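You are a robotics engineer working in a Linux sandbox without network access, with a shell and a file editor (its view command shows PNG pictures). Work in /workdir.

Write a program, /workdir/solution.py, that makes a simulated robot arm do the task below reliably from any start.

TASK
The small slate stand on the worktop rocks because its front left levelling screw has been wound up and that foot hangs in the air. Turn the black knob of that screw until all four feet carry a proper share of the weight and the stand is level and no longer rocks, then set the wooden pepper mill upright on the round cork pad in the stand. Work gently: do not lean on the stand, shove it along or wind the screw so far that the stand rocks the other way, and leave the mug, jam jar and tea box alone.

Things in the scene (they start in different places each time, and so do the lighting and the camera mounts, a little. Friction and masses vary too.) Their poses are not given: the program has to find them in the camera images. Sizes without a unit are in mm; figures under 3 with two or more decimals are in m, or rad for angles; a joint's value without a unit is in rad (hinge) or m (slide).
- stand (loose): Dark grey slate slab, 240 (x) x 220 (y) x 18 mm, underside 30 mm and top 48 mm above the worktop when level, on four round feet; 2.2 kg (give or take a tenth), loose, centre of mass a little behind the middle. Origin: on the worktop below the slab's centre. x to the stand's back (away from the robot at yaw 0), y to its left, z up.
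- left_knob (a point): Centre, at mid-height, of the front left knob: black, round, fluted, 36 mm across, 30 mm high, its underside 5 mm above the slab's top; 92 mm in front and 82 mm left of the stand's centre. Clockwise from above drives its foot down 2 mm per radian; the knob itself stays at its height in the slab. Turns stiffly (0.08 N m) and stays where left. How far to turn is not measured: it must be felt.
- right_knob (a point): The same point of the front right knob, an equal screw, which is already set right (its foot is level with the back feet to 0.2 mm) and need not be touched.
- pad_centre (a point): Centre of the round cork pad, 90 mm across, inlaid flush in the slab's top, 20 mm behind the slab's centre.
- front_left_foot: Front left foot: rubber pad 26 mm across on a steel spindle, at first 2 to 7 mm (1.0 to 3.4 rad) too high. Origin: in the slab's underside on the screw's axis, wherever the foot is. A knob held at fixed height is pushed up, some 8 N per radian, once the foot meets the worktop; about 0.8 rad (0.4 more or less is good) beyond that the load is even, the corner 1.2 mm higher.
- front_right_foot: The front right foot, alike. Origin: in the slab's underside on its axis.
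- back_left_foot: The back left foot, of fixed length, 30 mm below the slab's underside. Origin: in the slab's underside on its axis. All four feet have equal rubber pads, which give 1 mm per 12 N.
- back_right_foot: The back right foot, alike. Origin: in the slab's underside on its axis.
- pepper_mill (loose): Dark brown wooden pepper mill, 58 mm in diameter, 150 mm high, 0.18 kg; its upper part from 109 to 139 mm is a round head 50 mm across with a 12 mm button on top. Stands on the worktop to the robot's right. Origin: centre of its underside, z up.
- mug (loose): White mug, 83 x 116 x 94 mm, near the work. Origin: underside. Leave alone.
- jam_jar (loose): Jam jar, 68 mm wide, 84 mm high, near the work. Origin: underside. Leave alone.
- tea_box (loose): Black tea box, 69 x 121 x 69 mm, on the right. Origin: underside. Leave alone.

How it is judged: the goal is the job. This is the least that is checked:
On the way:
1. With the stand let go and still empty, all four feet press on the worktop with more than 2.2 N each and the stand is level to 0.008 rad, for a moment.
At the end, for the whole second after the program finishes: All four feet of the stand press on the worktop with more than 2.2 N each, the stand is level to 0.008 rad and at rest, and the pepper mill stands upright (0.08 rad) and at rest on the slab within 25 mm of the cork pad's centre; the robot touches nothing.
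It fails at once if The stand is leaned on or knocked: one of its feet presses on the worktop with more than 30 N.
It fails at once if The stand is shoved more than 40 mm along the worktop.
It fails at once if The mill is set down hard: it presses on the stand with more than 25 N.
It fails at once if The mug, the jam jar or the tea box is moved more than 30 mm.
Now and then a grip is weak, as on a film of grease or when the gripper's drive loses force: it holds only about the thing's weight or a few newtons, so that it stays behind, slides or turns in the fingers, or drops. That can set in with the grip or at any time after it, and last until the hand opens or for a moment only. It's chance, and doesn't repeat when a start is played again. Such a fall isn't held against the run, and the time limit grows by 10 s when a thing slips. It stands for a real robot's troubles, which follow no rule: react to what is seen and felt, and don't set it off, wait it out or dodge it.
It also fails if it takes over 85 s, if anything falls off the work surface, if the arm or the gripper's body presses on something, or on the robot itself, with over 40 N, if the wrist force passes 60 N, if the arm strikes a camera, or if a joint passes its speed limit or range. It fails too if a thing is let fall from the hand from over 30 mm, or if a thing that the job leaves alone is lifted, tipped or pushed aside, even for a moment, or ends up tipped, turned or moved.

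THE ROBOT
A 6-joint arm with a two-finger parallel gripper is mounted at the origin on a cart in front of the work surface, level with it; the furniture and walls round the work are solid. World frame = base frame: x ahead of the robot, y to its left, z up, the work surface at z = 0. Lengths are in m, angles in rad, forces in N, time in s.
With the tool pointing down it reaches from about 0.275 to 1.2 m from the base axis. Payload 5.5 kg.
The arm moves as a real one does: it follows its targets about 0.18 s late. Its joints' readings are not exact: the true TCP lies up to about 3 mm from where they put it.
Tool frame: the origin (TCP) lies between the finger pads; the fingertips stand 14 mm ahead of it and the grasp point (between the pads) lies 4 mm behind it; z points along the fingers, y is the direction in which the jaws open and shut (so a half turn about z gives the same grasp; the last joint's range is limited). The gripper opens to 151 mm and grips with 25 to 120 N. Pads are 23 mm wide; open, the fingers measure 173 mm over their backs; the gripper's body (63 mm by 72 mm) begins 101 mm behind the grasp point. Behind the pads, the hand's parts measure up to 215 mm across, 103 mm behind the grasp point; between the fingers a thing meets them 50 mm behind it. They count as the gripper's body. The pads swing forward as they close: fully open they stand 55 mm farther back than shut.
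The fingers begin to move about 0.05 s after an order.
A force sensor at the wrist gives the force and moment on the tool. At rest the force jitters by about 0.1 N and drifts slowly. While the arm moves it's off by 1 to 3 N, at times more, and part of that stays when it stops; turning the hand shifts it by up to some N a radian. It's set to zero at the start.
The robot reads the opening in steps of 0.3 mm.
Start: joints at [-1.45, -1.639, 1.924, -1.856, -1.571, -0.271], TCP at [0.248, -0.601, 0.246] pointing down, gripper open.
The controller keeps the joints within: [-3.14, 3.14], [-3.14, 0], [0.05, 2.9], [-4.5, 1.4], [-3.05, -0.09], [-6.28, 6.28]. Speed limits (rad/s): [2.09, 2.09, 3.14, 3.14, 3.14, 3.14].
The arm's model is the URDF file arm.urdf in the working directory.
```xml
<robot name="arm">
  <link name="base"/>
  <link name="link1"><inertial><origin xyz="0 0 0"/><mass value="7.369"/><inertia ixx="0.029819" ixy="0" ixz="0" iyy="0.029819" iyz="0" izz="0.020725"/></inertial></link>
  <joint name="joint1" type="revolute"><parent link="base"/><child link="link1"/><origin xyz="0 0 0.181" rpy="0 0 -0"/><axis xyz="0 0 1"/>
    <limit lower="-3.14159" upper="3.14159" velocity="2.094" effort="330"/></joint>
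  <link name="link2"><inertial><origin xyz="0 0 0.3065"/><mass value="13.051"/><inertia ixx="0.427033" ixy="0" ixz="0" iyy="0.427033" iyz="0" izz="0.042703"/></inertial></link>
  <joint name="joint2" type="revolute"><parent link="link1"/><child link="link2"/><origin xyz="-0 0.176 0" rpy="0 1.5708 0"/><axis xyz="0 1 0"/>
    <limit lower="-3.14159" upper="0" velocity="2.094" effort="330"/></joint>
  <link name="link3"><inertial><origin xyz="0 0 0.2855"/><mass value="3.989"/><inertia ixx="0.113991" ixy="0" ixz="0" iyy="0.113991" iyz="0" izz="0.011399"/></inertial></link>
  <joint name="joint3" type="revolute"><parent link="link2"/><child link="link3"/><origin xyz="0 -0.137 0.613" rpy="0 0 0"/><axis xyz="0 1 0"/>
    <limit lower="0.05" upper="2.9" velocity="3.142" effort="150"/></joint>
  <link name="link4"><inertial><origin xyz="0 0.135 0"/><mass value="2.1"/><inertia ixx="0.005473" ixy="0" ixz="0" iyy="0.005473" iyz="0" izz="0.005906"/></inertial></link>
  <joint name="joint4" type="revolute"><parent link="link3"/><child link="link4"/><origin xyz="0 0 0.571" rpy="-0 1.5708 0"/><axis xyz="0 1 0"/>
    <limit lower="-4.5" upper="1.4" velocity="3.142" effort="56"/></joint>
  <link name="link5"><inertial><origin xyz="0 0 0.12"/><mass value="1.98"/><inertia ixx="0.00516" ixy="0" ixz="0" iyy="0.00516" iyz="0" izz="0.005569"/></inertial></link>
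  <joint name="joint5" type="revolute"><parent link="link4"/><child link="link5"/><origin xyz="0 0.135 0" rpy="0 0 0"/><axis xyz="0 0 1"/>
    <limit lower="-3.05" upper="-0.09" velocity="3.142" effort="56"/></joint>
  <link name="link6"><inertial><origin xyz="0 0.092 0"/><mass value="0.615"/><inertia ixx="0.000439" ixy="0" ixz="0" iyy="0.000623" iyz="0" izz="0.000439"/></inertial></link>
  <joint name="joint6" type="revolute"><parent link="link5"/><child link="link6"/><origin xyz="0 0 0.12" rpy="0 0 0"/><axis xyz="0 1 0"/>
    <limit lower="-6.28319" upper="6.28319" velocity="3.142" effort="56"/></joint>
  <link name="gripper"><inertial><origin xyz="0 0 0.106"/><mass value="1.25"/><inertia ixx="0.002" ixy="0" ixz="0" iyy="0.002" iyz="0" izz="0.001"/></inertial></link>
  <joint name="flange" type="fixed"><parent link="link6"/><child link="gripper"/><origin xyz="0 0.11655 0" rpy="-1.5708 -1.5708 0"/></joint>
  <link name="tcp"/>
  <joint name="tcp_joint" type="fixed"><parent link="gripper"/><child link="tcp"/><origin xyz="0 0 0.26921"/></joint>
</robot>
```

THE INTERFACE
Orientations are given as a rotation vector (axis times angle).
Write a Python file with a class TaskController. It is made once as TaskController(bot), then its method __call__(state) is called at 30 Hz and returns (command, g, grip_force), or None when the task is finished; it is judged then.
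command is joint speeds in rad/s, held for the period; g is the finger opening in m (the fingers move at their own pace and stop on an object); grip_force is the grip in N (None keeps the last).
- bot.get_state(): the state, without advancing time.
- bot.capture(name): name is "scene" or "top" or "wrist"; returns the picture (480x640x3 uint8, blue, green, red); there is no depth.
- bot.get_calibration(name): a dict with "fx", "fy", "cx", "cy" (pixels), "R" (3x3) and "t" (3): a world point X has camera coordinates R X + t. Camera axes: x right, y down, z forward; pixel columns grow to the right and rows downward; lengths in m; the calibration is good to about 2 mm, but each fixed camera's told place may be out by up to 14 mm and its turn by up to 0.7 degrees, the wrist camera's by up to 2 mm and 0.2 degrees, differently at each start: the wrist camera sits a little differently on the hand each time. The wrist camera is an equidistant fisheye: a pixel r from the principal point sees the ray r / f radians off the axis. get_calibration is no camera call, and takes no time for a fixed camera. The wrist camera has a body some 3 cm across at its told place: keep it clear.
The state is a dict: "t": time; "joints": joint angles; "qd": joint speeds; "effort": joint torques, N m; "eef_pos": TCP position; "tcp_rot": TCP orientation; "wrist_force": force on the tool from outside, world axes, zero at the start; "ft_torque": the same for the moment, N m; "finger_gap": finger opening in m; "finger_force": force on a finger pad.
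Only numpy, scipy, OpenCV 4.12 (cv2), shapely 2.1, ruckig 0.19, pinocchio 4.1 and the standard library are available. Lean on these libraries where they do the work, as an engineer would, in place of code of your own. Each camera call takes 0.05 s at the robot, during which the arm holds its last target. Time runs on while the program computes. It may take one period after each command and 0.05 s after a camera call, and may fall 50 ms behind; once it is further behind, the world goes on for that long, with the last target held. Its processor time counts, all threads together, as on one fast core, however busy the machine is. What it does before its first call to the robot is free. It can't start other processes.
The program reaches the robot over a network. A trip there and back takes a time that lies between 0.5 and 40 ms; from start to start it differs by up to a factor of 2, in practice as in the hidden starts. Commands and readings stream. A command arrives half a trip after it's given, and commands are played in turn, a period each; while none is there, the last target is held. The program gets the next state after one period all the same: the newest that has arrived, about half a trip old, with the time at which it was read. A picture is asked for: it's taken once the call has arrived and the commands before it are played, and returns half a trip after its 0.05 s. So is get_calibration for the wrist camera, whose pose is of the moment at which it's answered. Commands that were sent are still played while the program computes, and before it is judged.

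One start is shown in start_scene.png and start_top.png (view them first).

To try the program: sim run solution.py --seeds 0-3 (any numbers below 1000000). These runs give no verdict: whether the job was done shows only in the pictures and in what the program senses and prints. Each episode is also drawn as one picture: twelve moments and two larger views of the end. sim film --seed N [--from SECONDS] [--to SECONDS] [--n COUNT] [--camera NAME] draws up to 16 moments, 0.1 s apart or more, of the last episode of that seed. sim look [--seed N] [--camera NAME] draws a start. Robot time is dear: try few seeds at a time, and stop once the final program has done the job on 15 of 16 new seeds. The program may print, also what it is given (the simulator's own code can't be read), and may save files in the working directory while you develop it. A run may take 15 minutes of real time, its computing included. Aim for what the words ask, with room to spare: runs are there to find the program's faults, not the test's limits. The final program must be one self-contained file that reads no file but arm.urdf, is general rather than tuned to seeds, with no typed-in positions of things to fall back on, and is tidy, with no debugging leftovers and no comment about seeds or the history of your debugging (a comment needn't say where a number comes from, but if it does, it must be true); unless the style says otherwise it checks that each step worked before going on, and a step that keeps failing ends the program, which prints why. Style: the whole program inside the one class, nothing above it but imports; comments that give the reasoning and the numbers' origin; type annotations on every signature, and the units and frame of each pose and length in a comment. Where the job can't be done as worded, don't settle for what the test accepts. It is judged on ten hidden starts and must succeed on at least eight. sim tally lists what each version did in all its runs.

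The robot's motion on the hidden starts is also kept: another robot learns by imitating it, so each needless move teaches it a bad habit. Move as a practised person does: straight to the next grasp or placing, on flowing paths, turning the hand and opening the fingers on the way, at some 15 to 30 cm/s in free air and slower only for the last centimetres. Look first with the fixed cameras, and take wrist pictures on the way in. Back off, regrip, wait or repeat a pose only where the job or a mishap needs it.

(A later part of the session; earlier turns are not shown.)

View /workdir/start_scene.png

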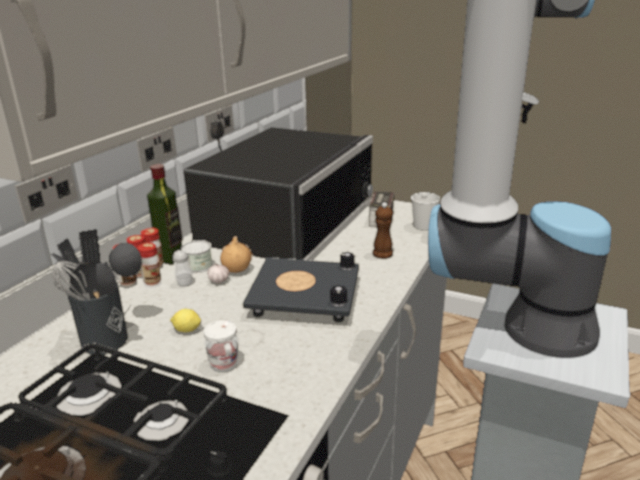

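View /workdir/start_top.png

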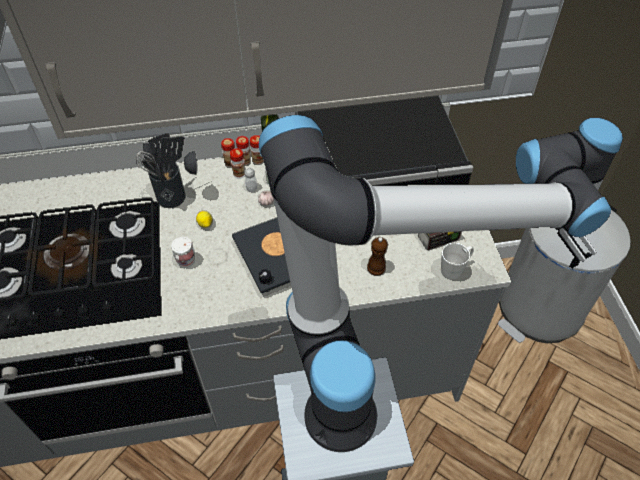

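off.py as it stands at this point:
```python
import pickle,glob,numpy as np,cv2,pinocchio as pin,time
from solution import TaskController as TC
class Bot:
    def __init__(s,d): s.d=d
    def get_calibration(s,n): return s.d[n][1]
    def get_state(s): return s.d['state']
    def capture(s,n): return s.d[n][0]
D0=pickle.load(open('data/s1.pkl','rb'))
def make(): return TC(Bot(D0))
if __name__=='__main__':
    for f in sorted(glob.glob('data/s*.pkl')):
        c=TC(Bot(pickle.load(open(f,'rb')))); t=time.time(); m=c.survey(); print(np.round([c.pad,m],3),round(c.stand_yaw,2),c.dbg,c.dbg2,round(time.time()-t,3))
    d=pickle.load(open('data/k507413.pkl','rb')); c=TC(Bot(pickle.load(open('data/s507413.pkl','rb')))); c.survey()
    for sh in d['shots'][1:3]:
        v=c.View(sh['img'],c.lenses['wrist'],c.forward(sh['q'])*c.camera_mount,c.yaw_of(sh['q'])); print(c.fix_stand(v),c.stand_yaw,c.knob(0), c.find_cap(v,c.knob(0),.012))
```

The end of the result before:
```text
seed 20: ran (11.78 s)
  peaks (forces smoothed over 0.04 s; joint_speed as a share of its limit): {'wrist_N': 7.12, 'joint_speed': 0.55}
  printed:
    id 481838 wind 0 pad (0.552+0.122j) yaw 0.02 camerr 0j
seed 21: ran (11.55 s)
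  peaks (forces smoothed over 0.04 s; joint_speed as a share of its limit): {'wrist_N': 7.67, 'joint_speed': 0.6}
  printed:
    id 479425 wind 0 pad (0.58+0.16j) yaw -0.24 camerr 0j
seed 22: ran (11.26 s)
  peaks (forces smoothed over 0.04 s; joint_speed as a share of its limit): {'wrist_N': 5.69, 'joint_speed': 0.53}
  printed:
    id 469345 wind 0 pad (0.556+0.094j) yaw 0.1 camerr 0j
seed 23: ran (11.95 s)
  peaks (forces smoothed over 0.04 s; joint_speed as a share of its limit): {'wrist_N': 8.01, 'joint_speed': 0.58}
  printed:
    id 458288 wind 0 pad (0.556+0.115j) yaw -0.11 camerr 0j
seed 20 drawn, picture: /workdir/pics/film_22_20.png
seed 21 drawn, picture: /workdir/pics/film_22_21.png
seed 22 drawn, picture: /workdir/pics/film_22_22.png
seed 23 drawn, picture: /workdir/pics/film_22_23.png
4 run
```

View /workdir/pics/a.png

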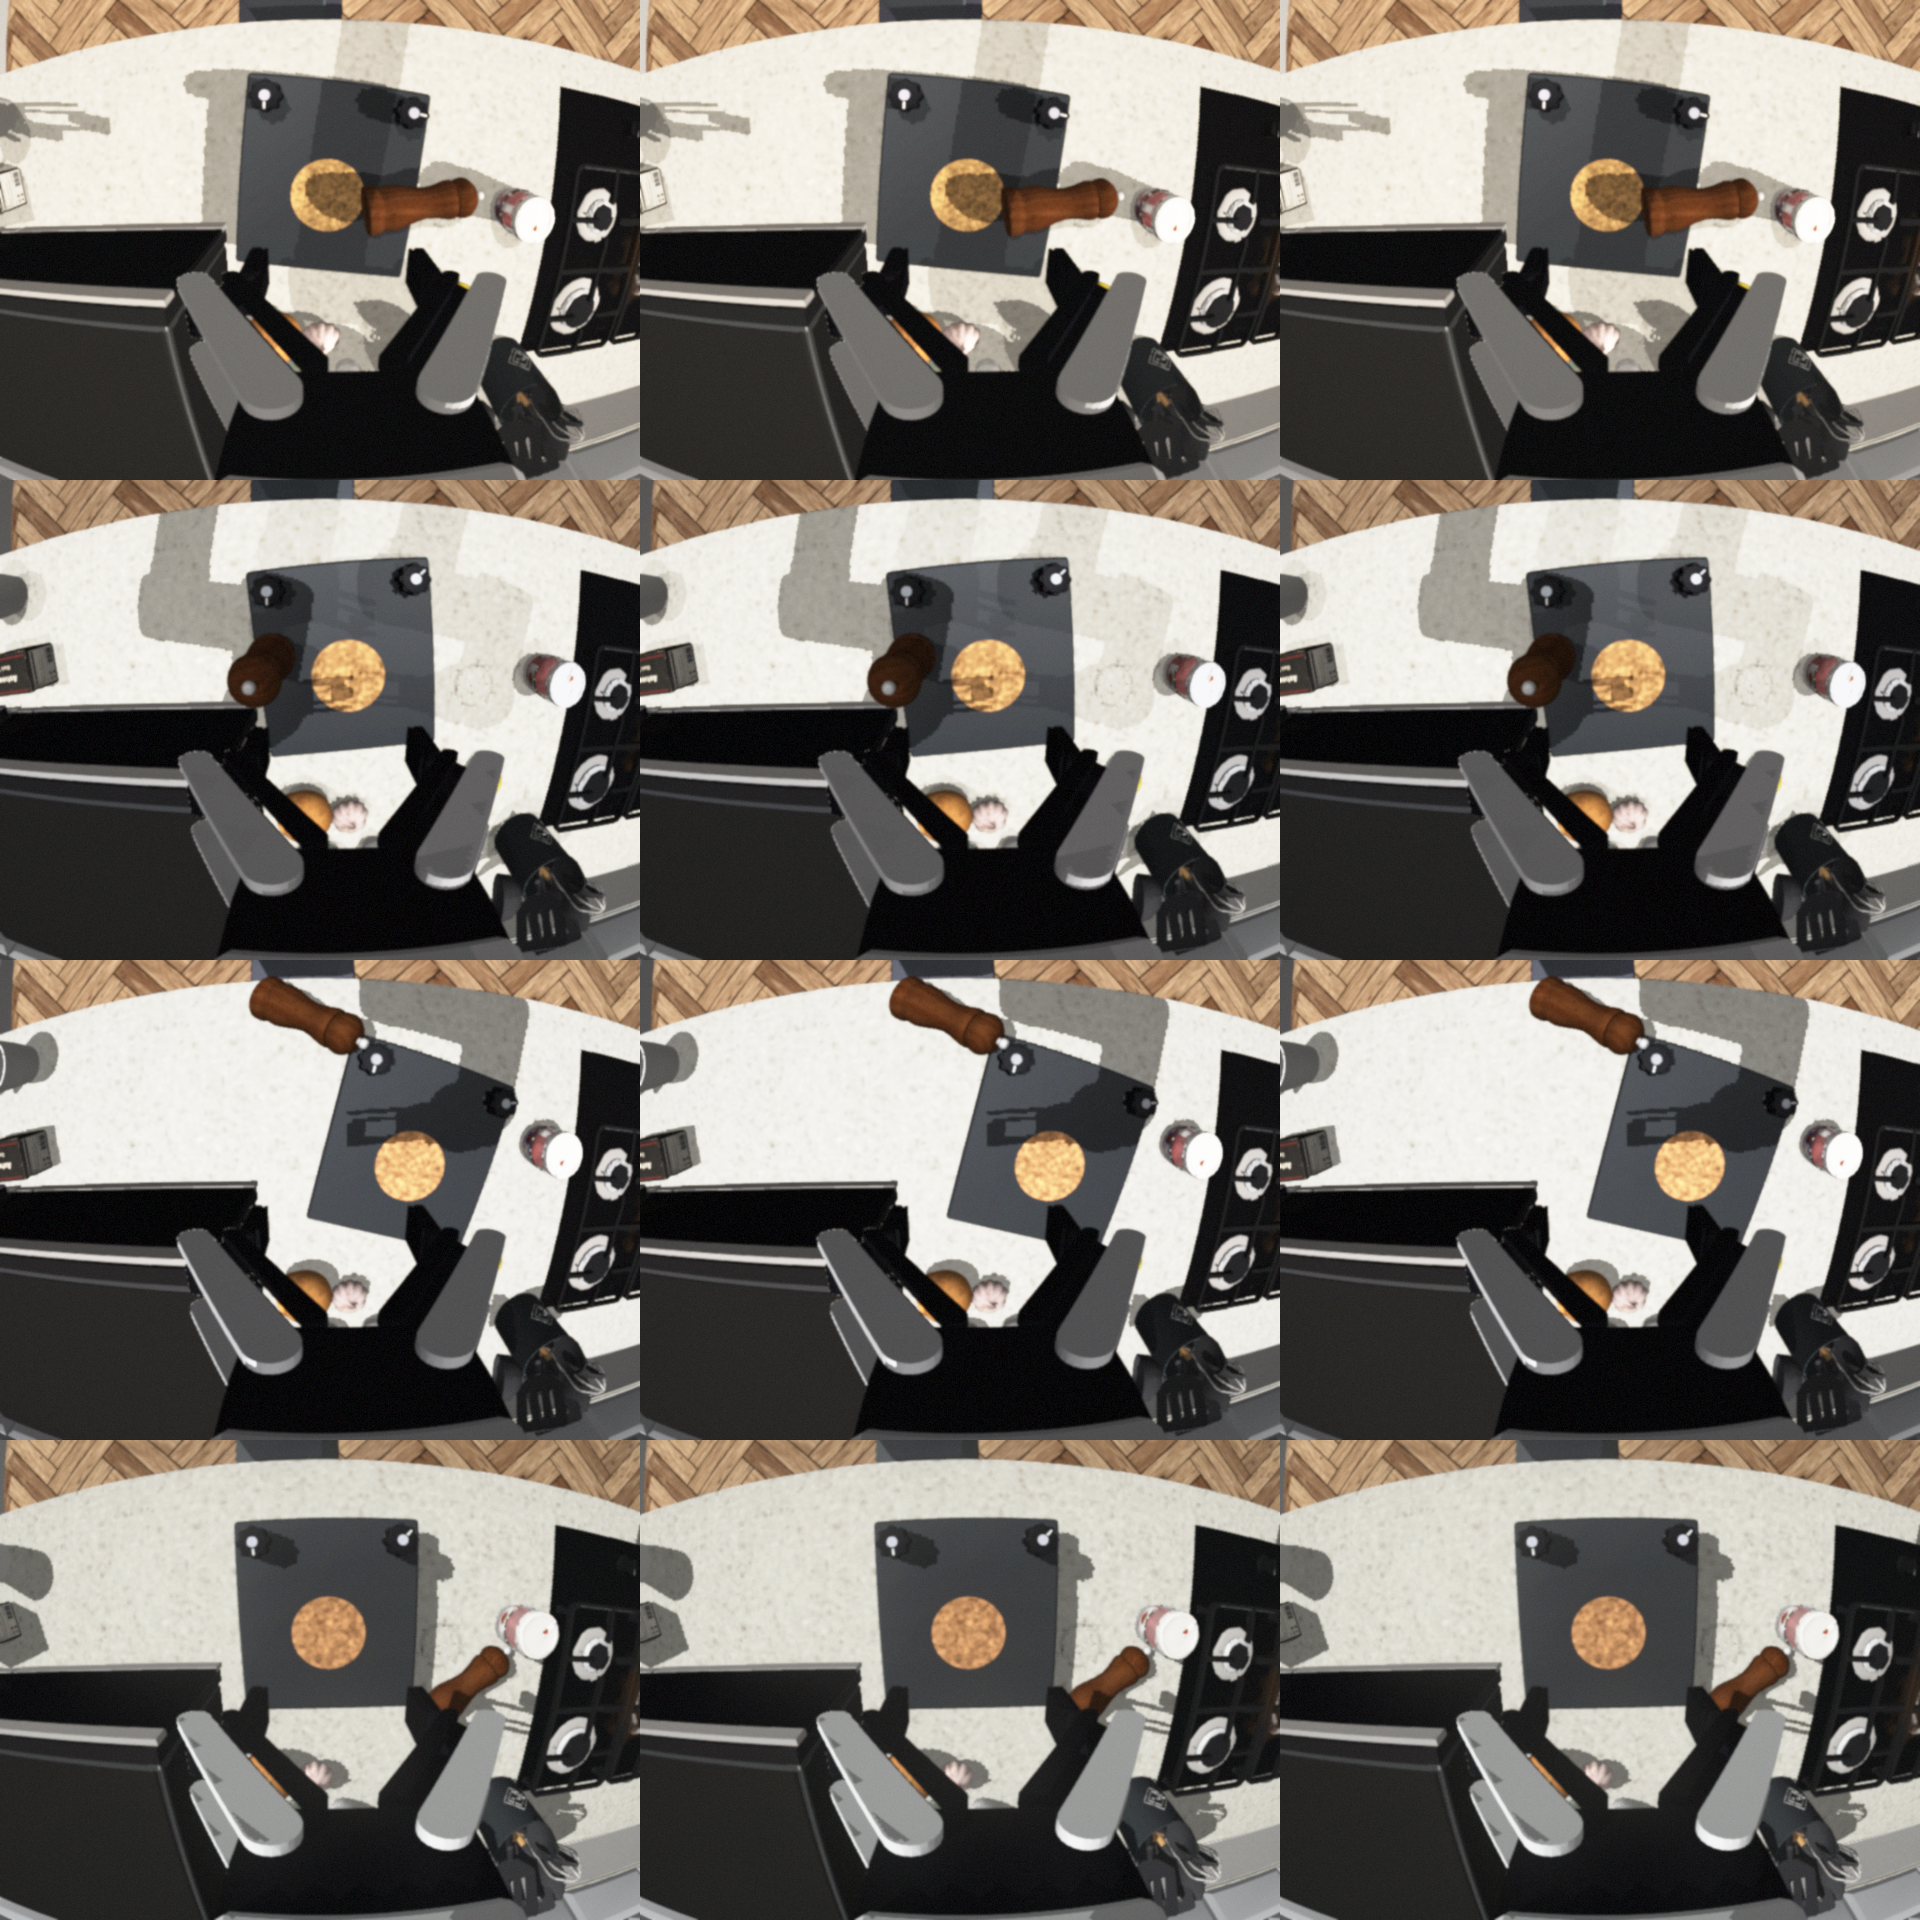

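```bash
cd /workdir; cat > v4.py <<'E'
from off import *
c=make(); V=[]
def views(f):
    d=pickle.load(open(f,'rb')); return [(c.View(s['img'],d['lenses']['wrist'],pin.SE3(s['pose']),s['yaw']),s['img']) for s in d['shots'] if 'pose' in s]
if __name__=='__main__':
  for f in sorted(glob.glob('data/d*.pkl')): v=views(f); V+=[v[0],v[-1]]
  v=views('data/k506276.pkl'); V+=[v[-1],v[-4]]
  for k in (506276,507413):
    d=pickle.load(open(f'data/f{k}.pkl','rb')); im=d['shots'][9]['img']; V.append((c.View(im,c.lenses['wrist'],pin.SE3(),0),im))
  out=[]
  for v,im in V:
    white=np.percentile(v.light,90); x=v.redness-0.1*(v.light-white)
    m=((v.redness>.06)&(x>.235)).astype(np.uint8); m=cv2.morphologyEx(m,cv2.MORPH_OPEN,np.ones((5,5)))
    o=cv2.cvtColor(np.uint8(np.clip(x*(v.redness>.06)*500,0,255)),cv2.COLOR_GRAY2BGR); cv2.drawContours(o,cv2.findContours(m,0,1)[0],-1,(0,0,255)); out.append(o)
  cv2.imwrite('pics/a.png',np.vstack([np.hstack(out[i:i+3]) for i in range(0,12,3)]))
  v,im=V[5]; x,y=np.meshgrid(np.arange(.28,.48,.00025),np.arange(-.15,.1,.00025)); cv2.imwrite('pics/b.png',v.sample(im,(x+1j*y).T,.03))
E
python v4.py
```

View /workdir/pics/a.png

View /workdir/pics/b.png

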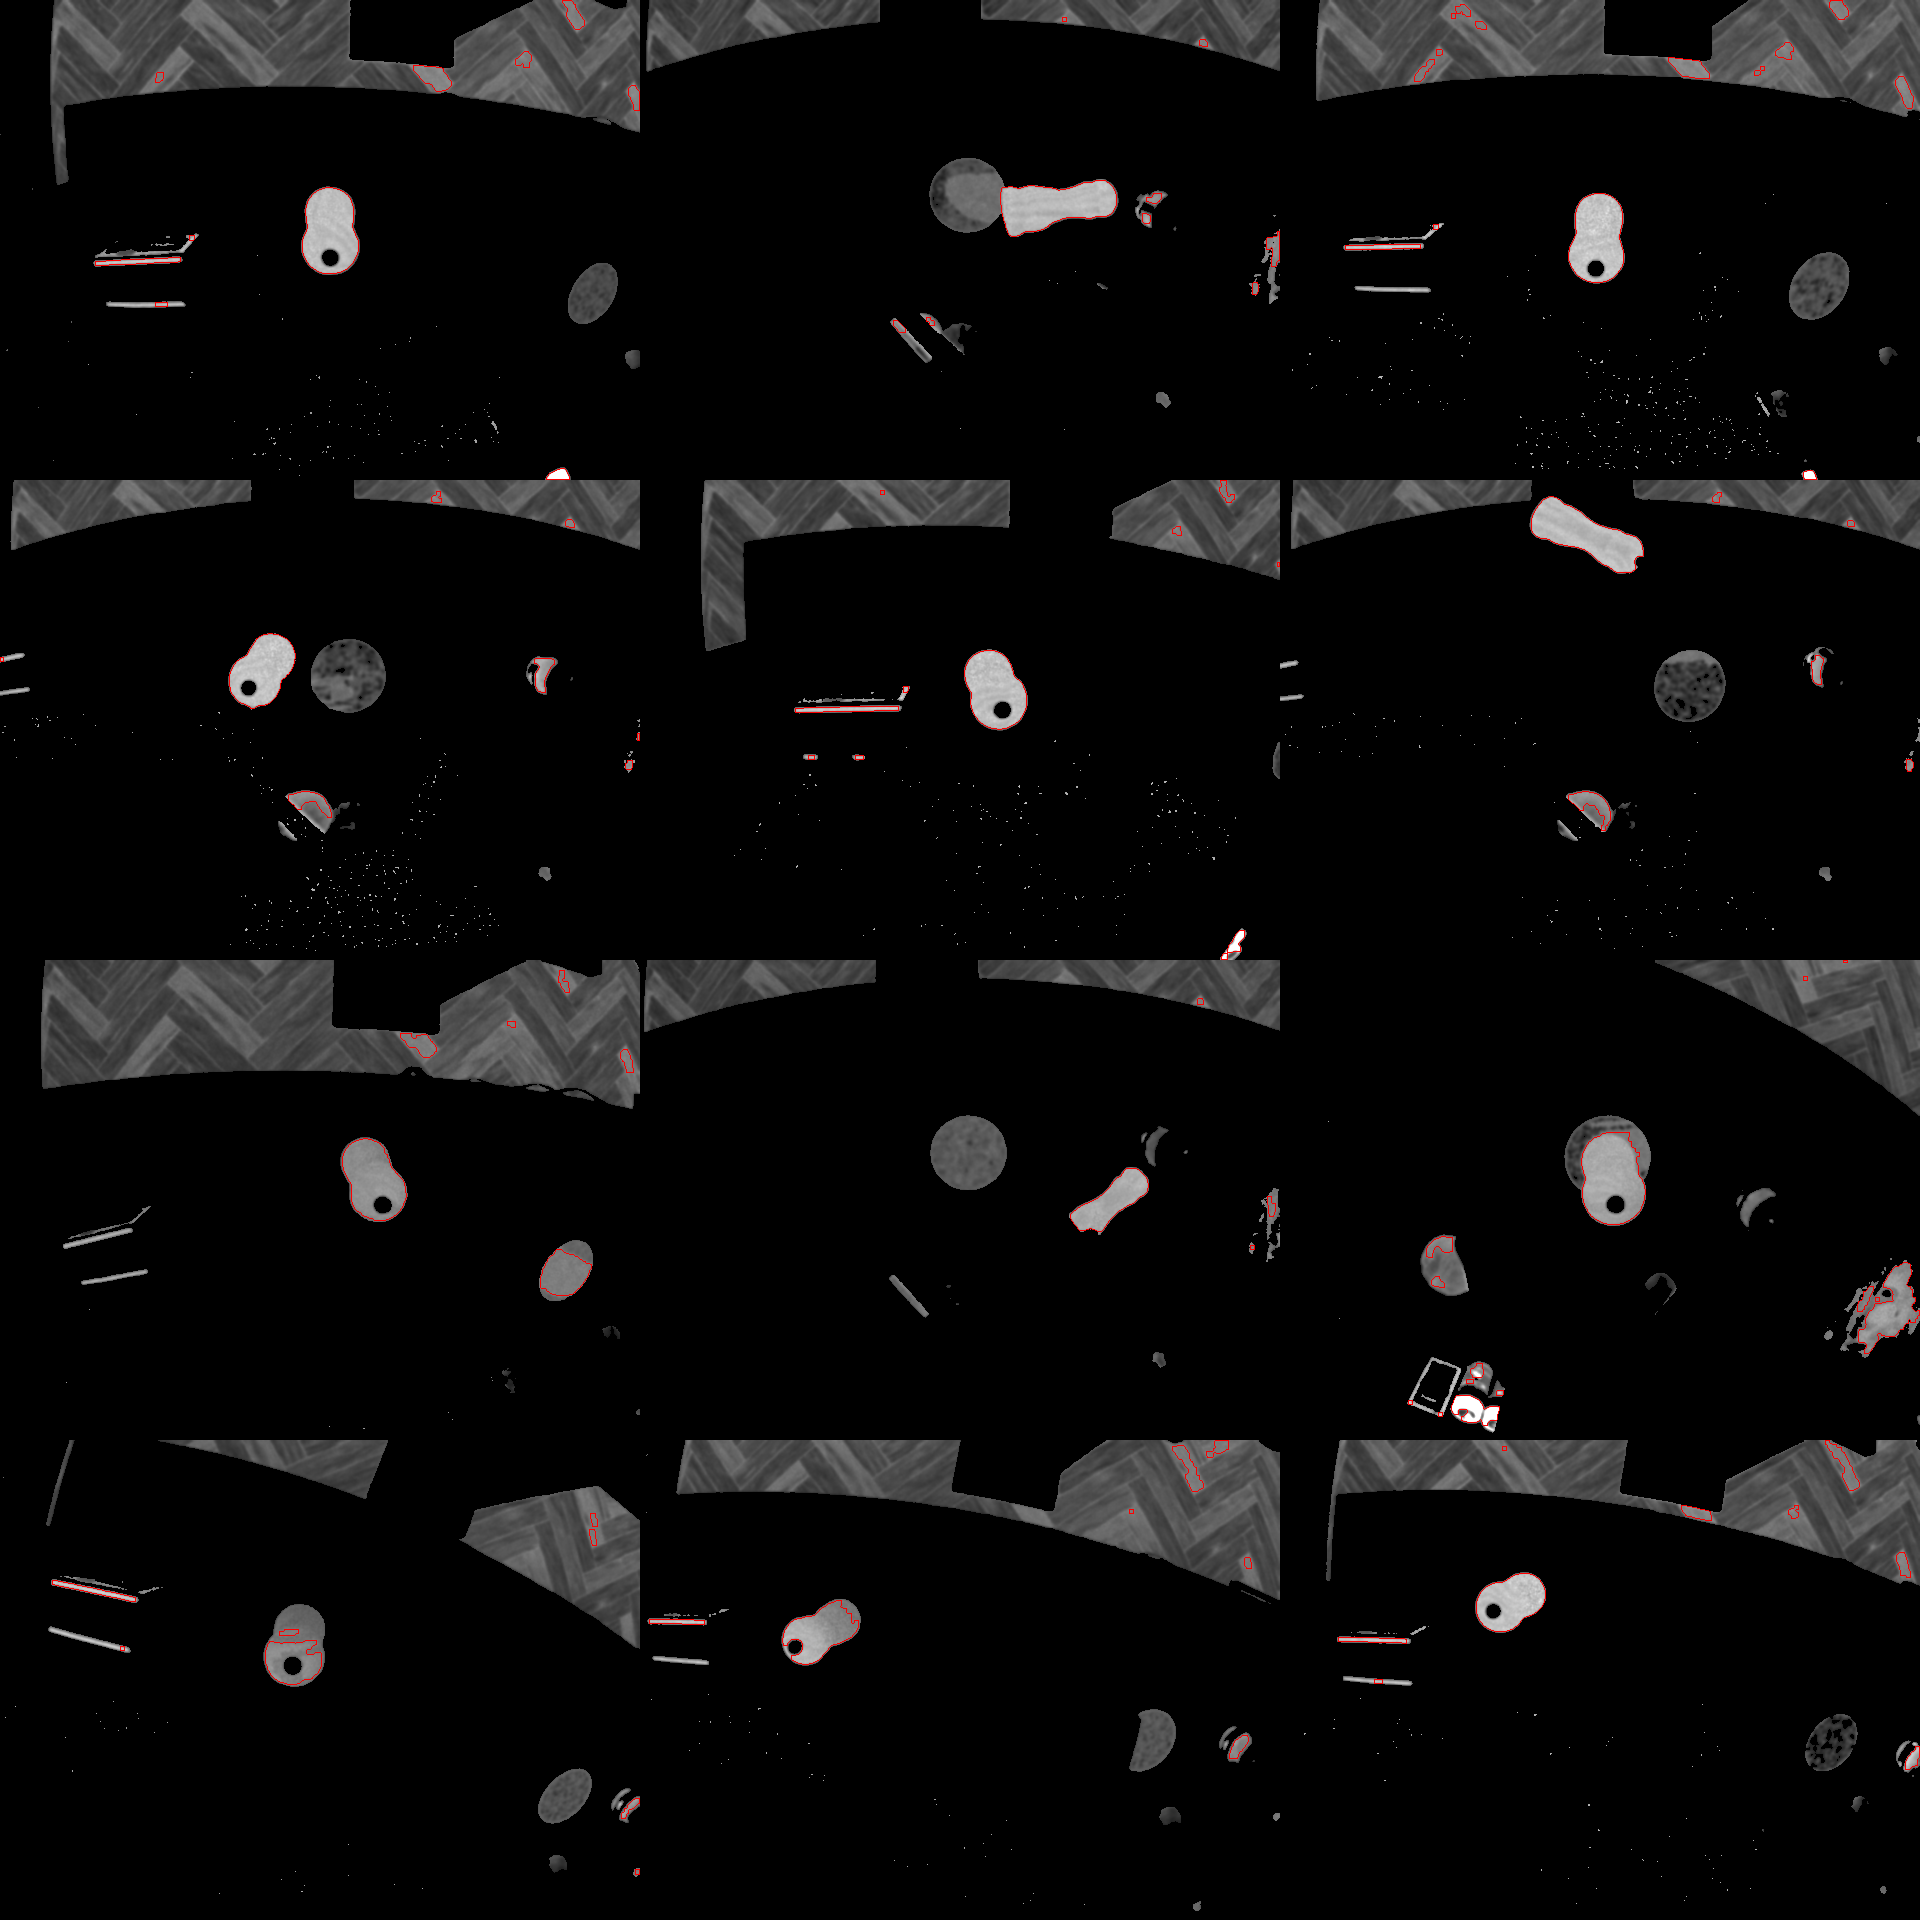

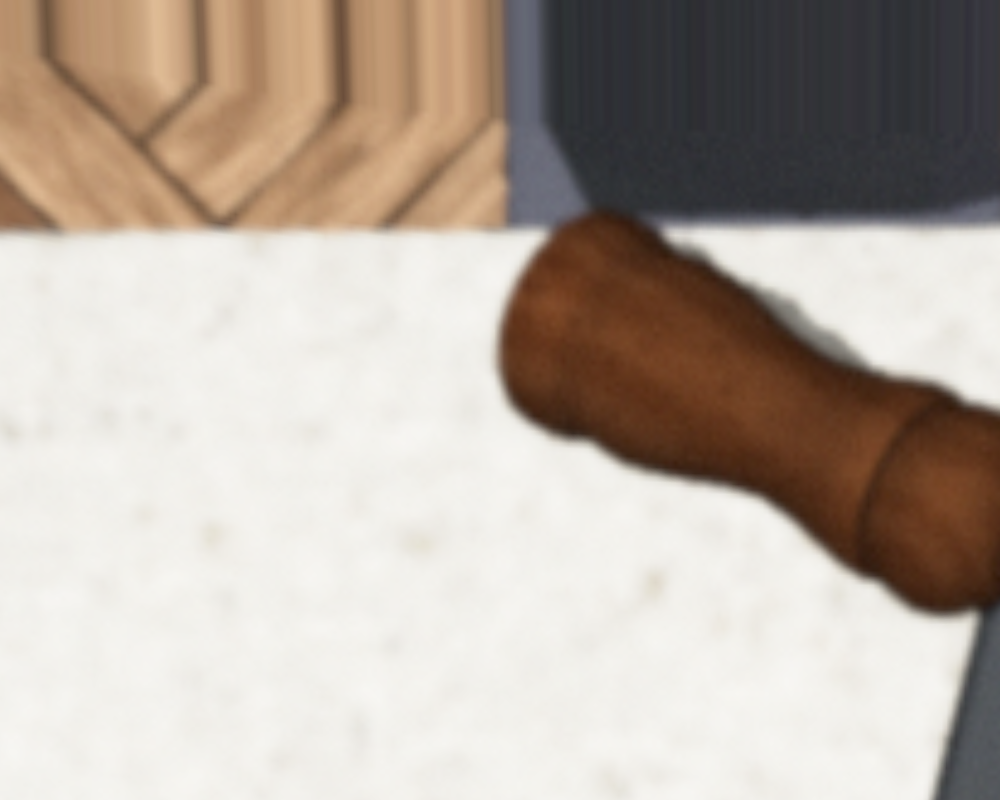

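```bash
cd /workdir; python - <<'E'
t=open('v4.py').read()
t=t.replace("x=v.redness-0.1*(v.light-white)","b,g,r=cv2.split(cv2.GaussianBlur(im.astype(np.float32),(0,0),1.5)); x=(r-g)/np.maximum(r-b,1)-.12*(v.light-white)")
t=t.replace("(v.redness>.06)&(x>.235)","(v.redness>.06)&(x>.7)&(x<1.05)").replace("x*(v.redness>.06)*500","(x-.3)*(v.redness>.06)*400")
open('v4.py','w').write(t)
E
python v4.py
```

View /workdir/pics/a.png

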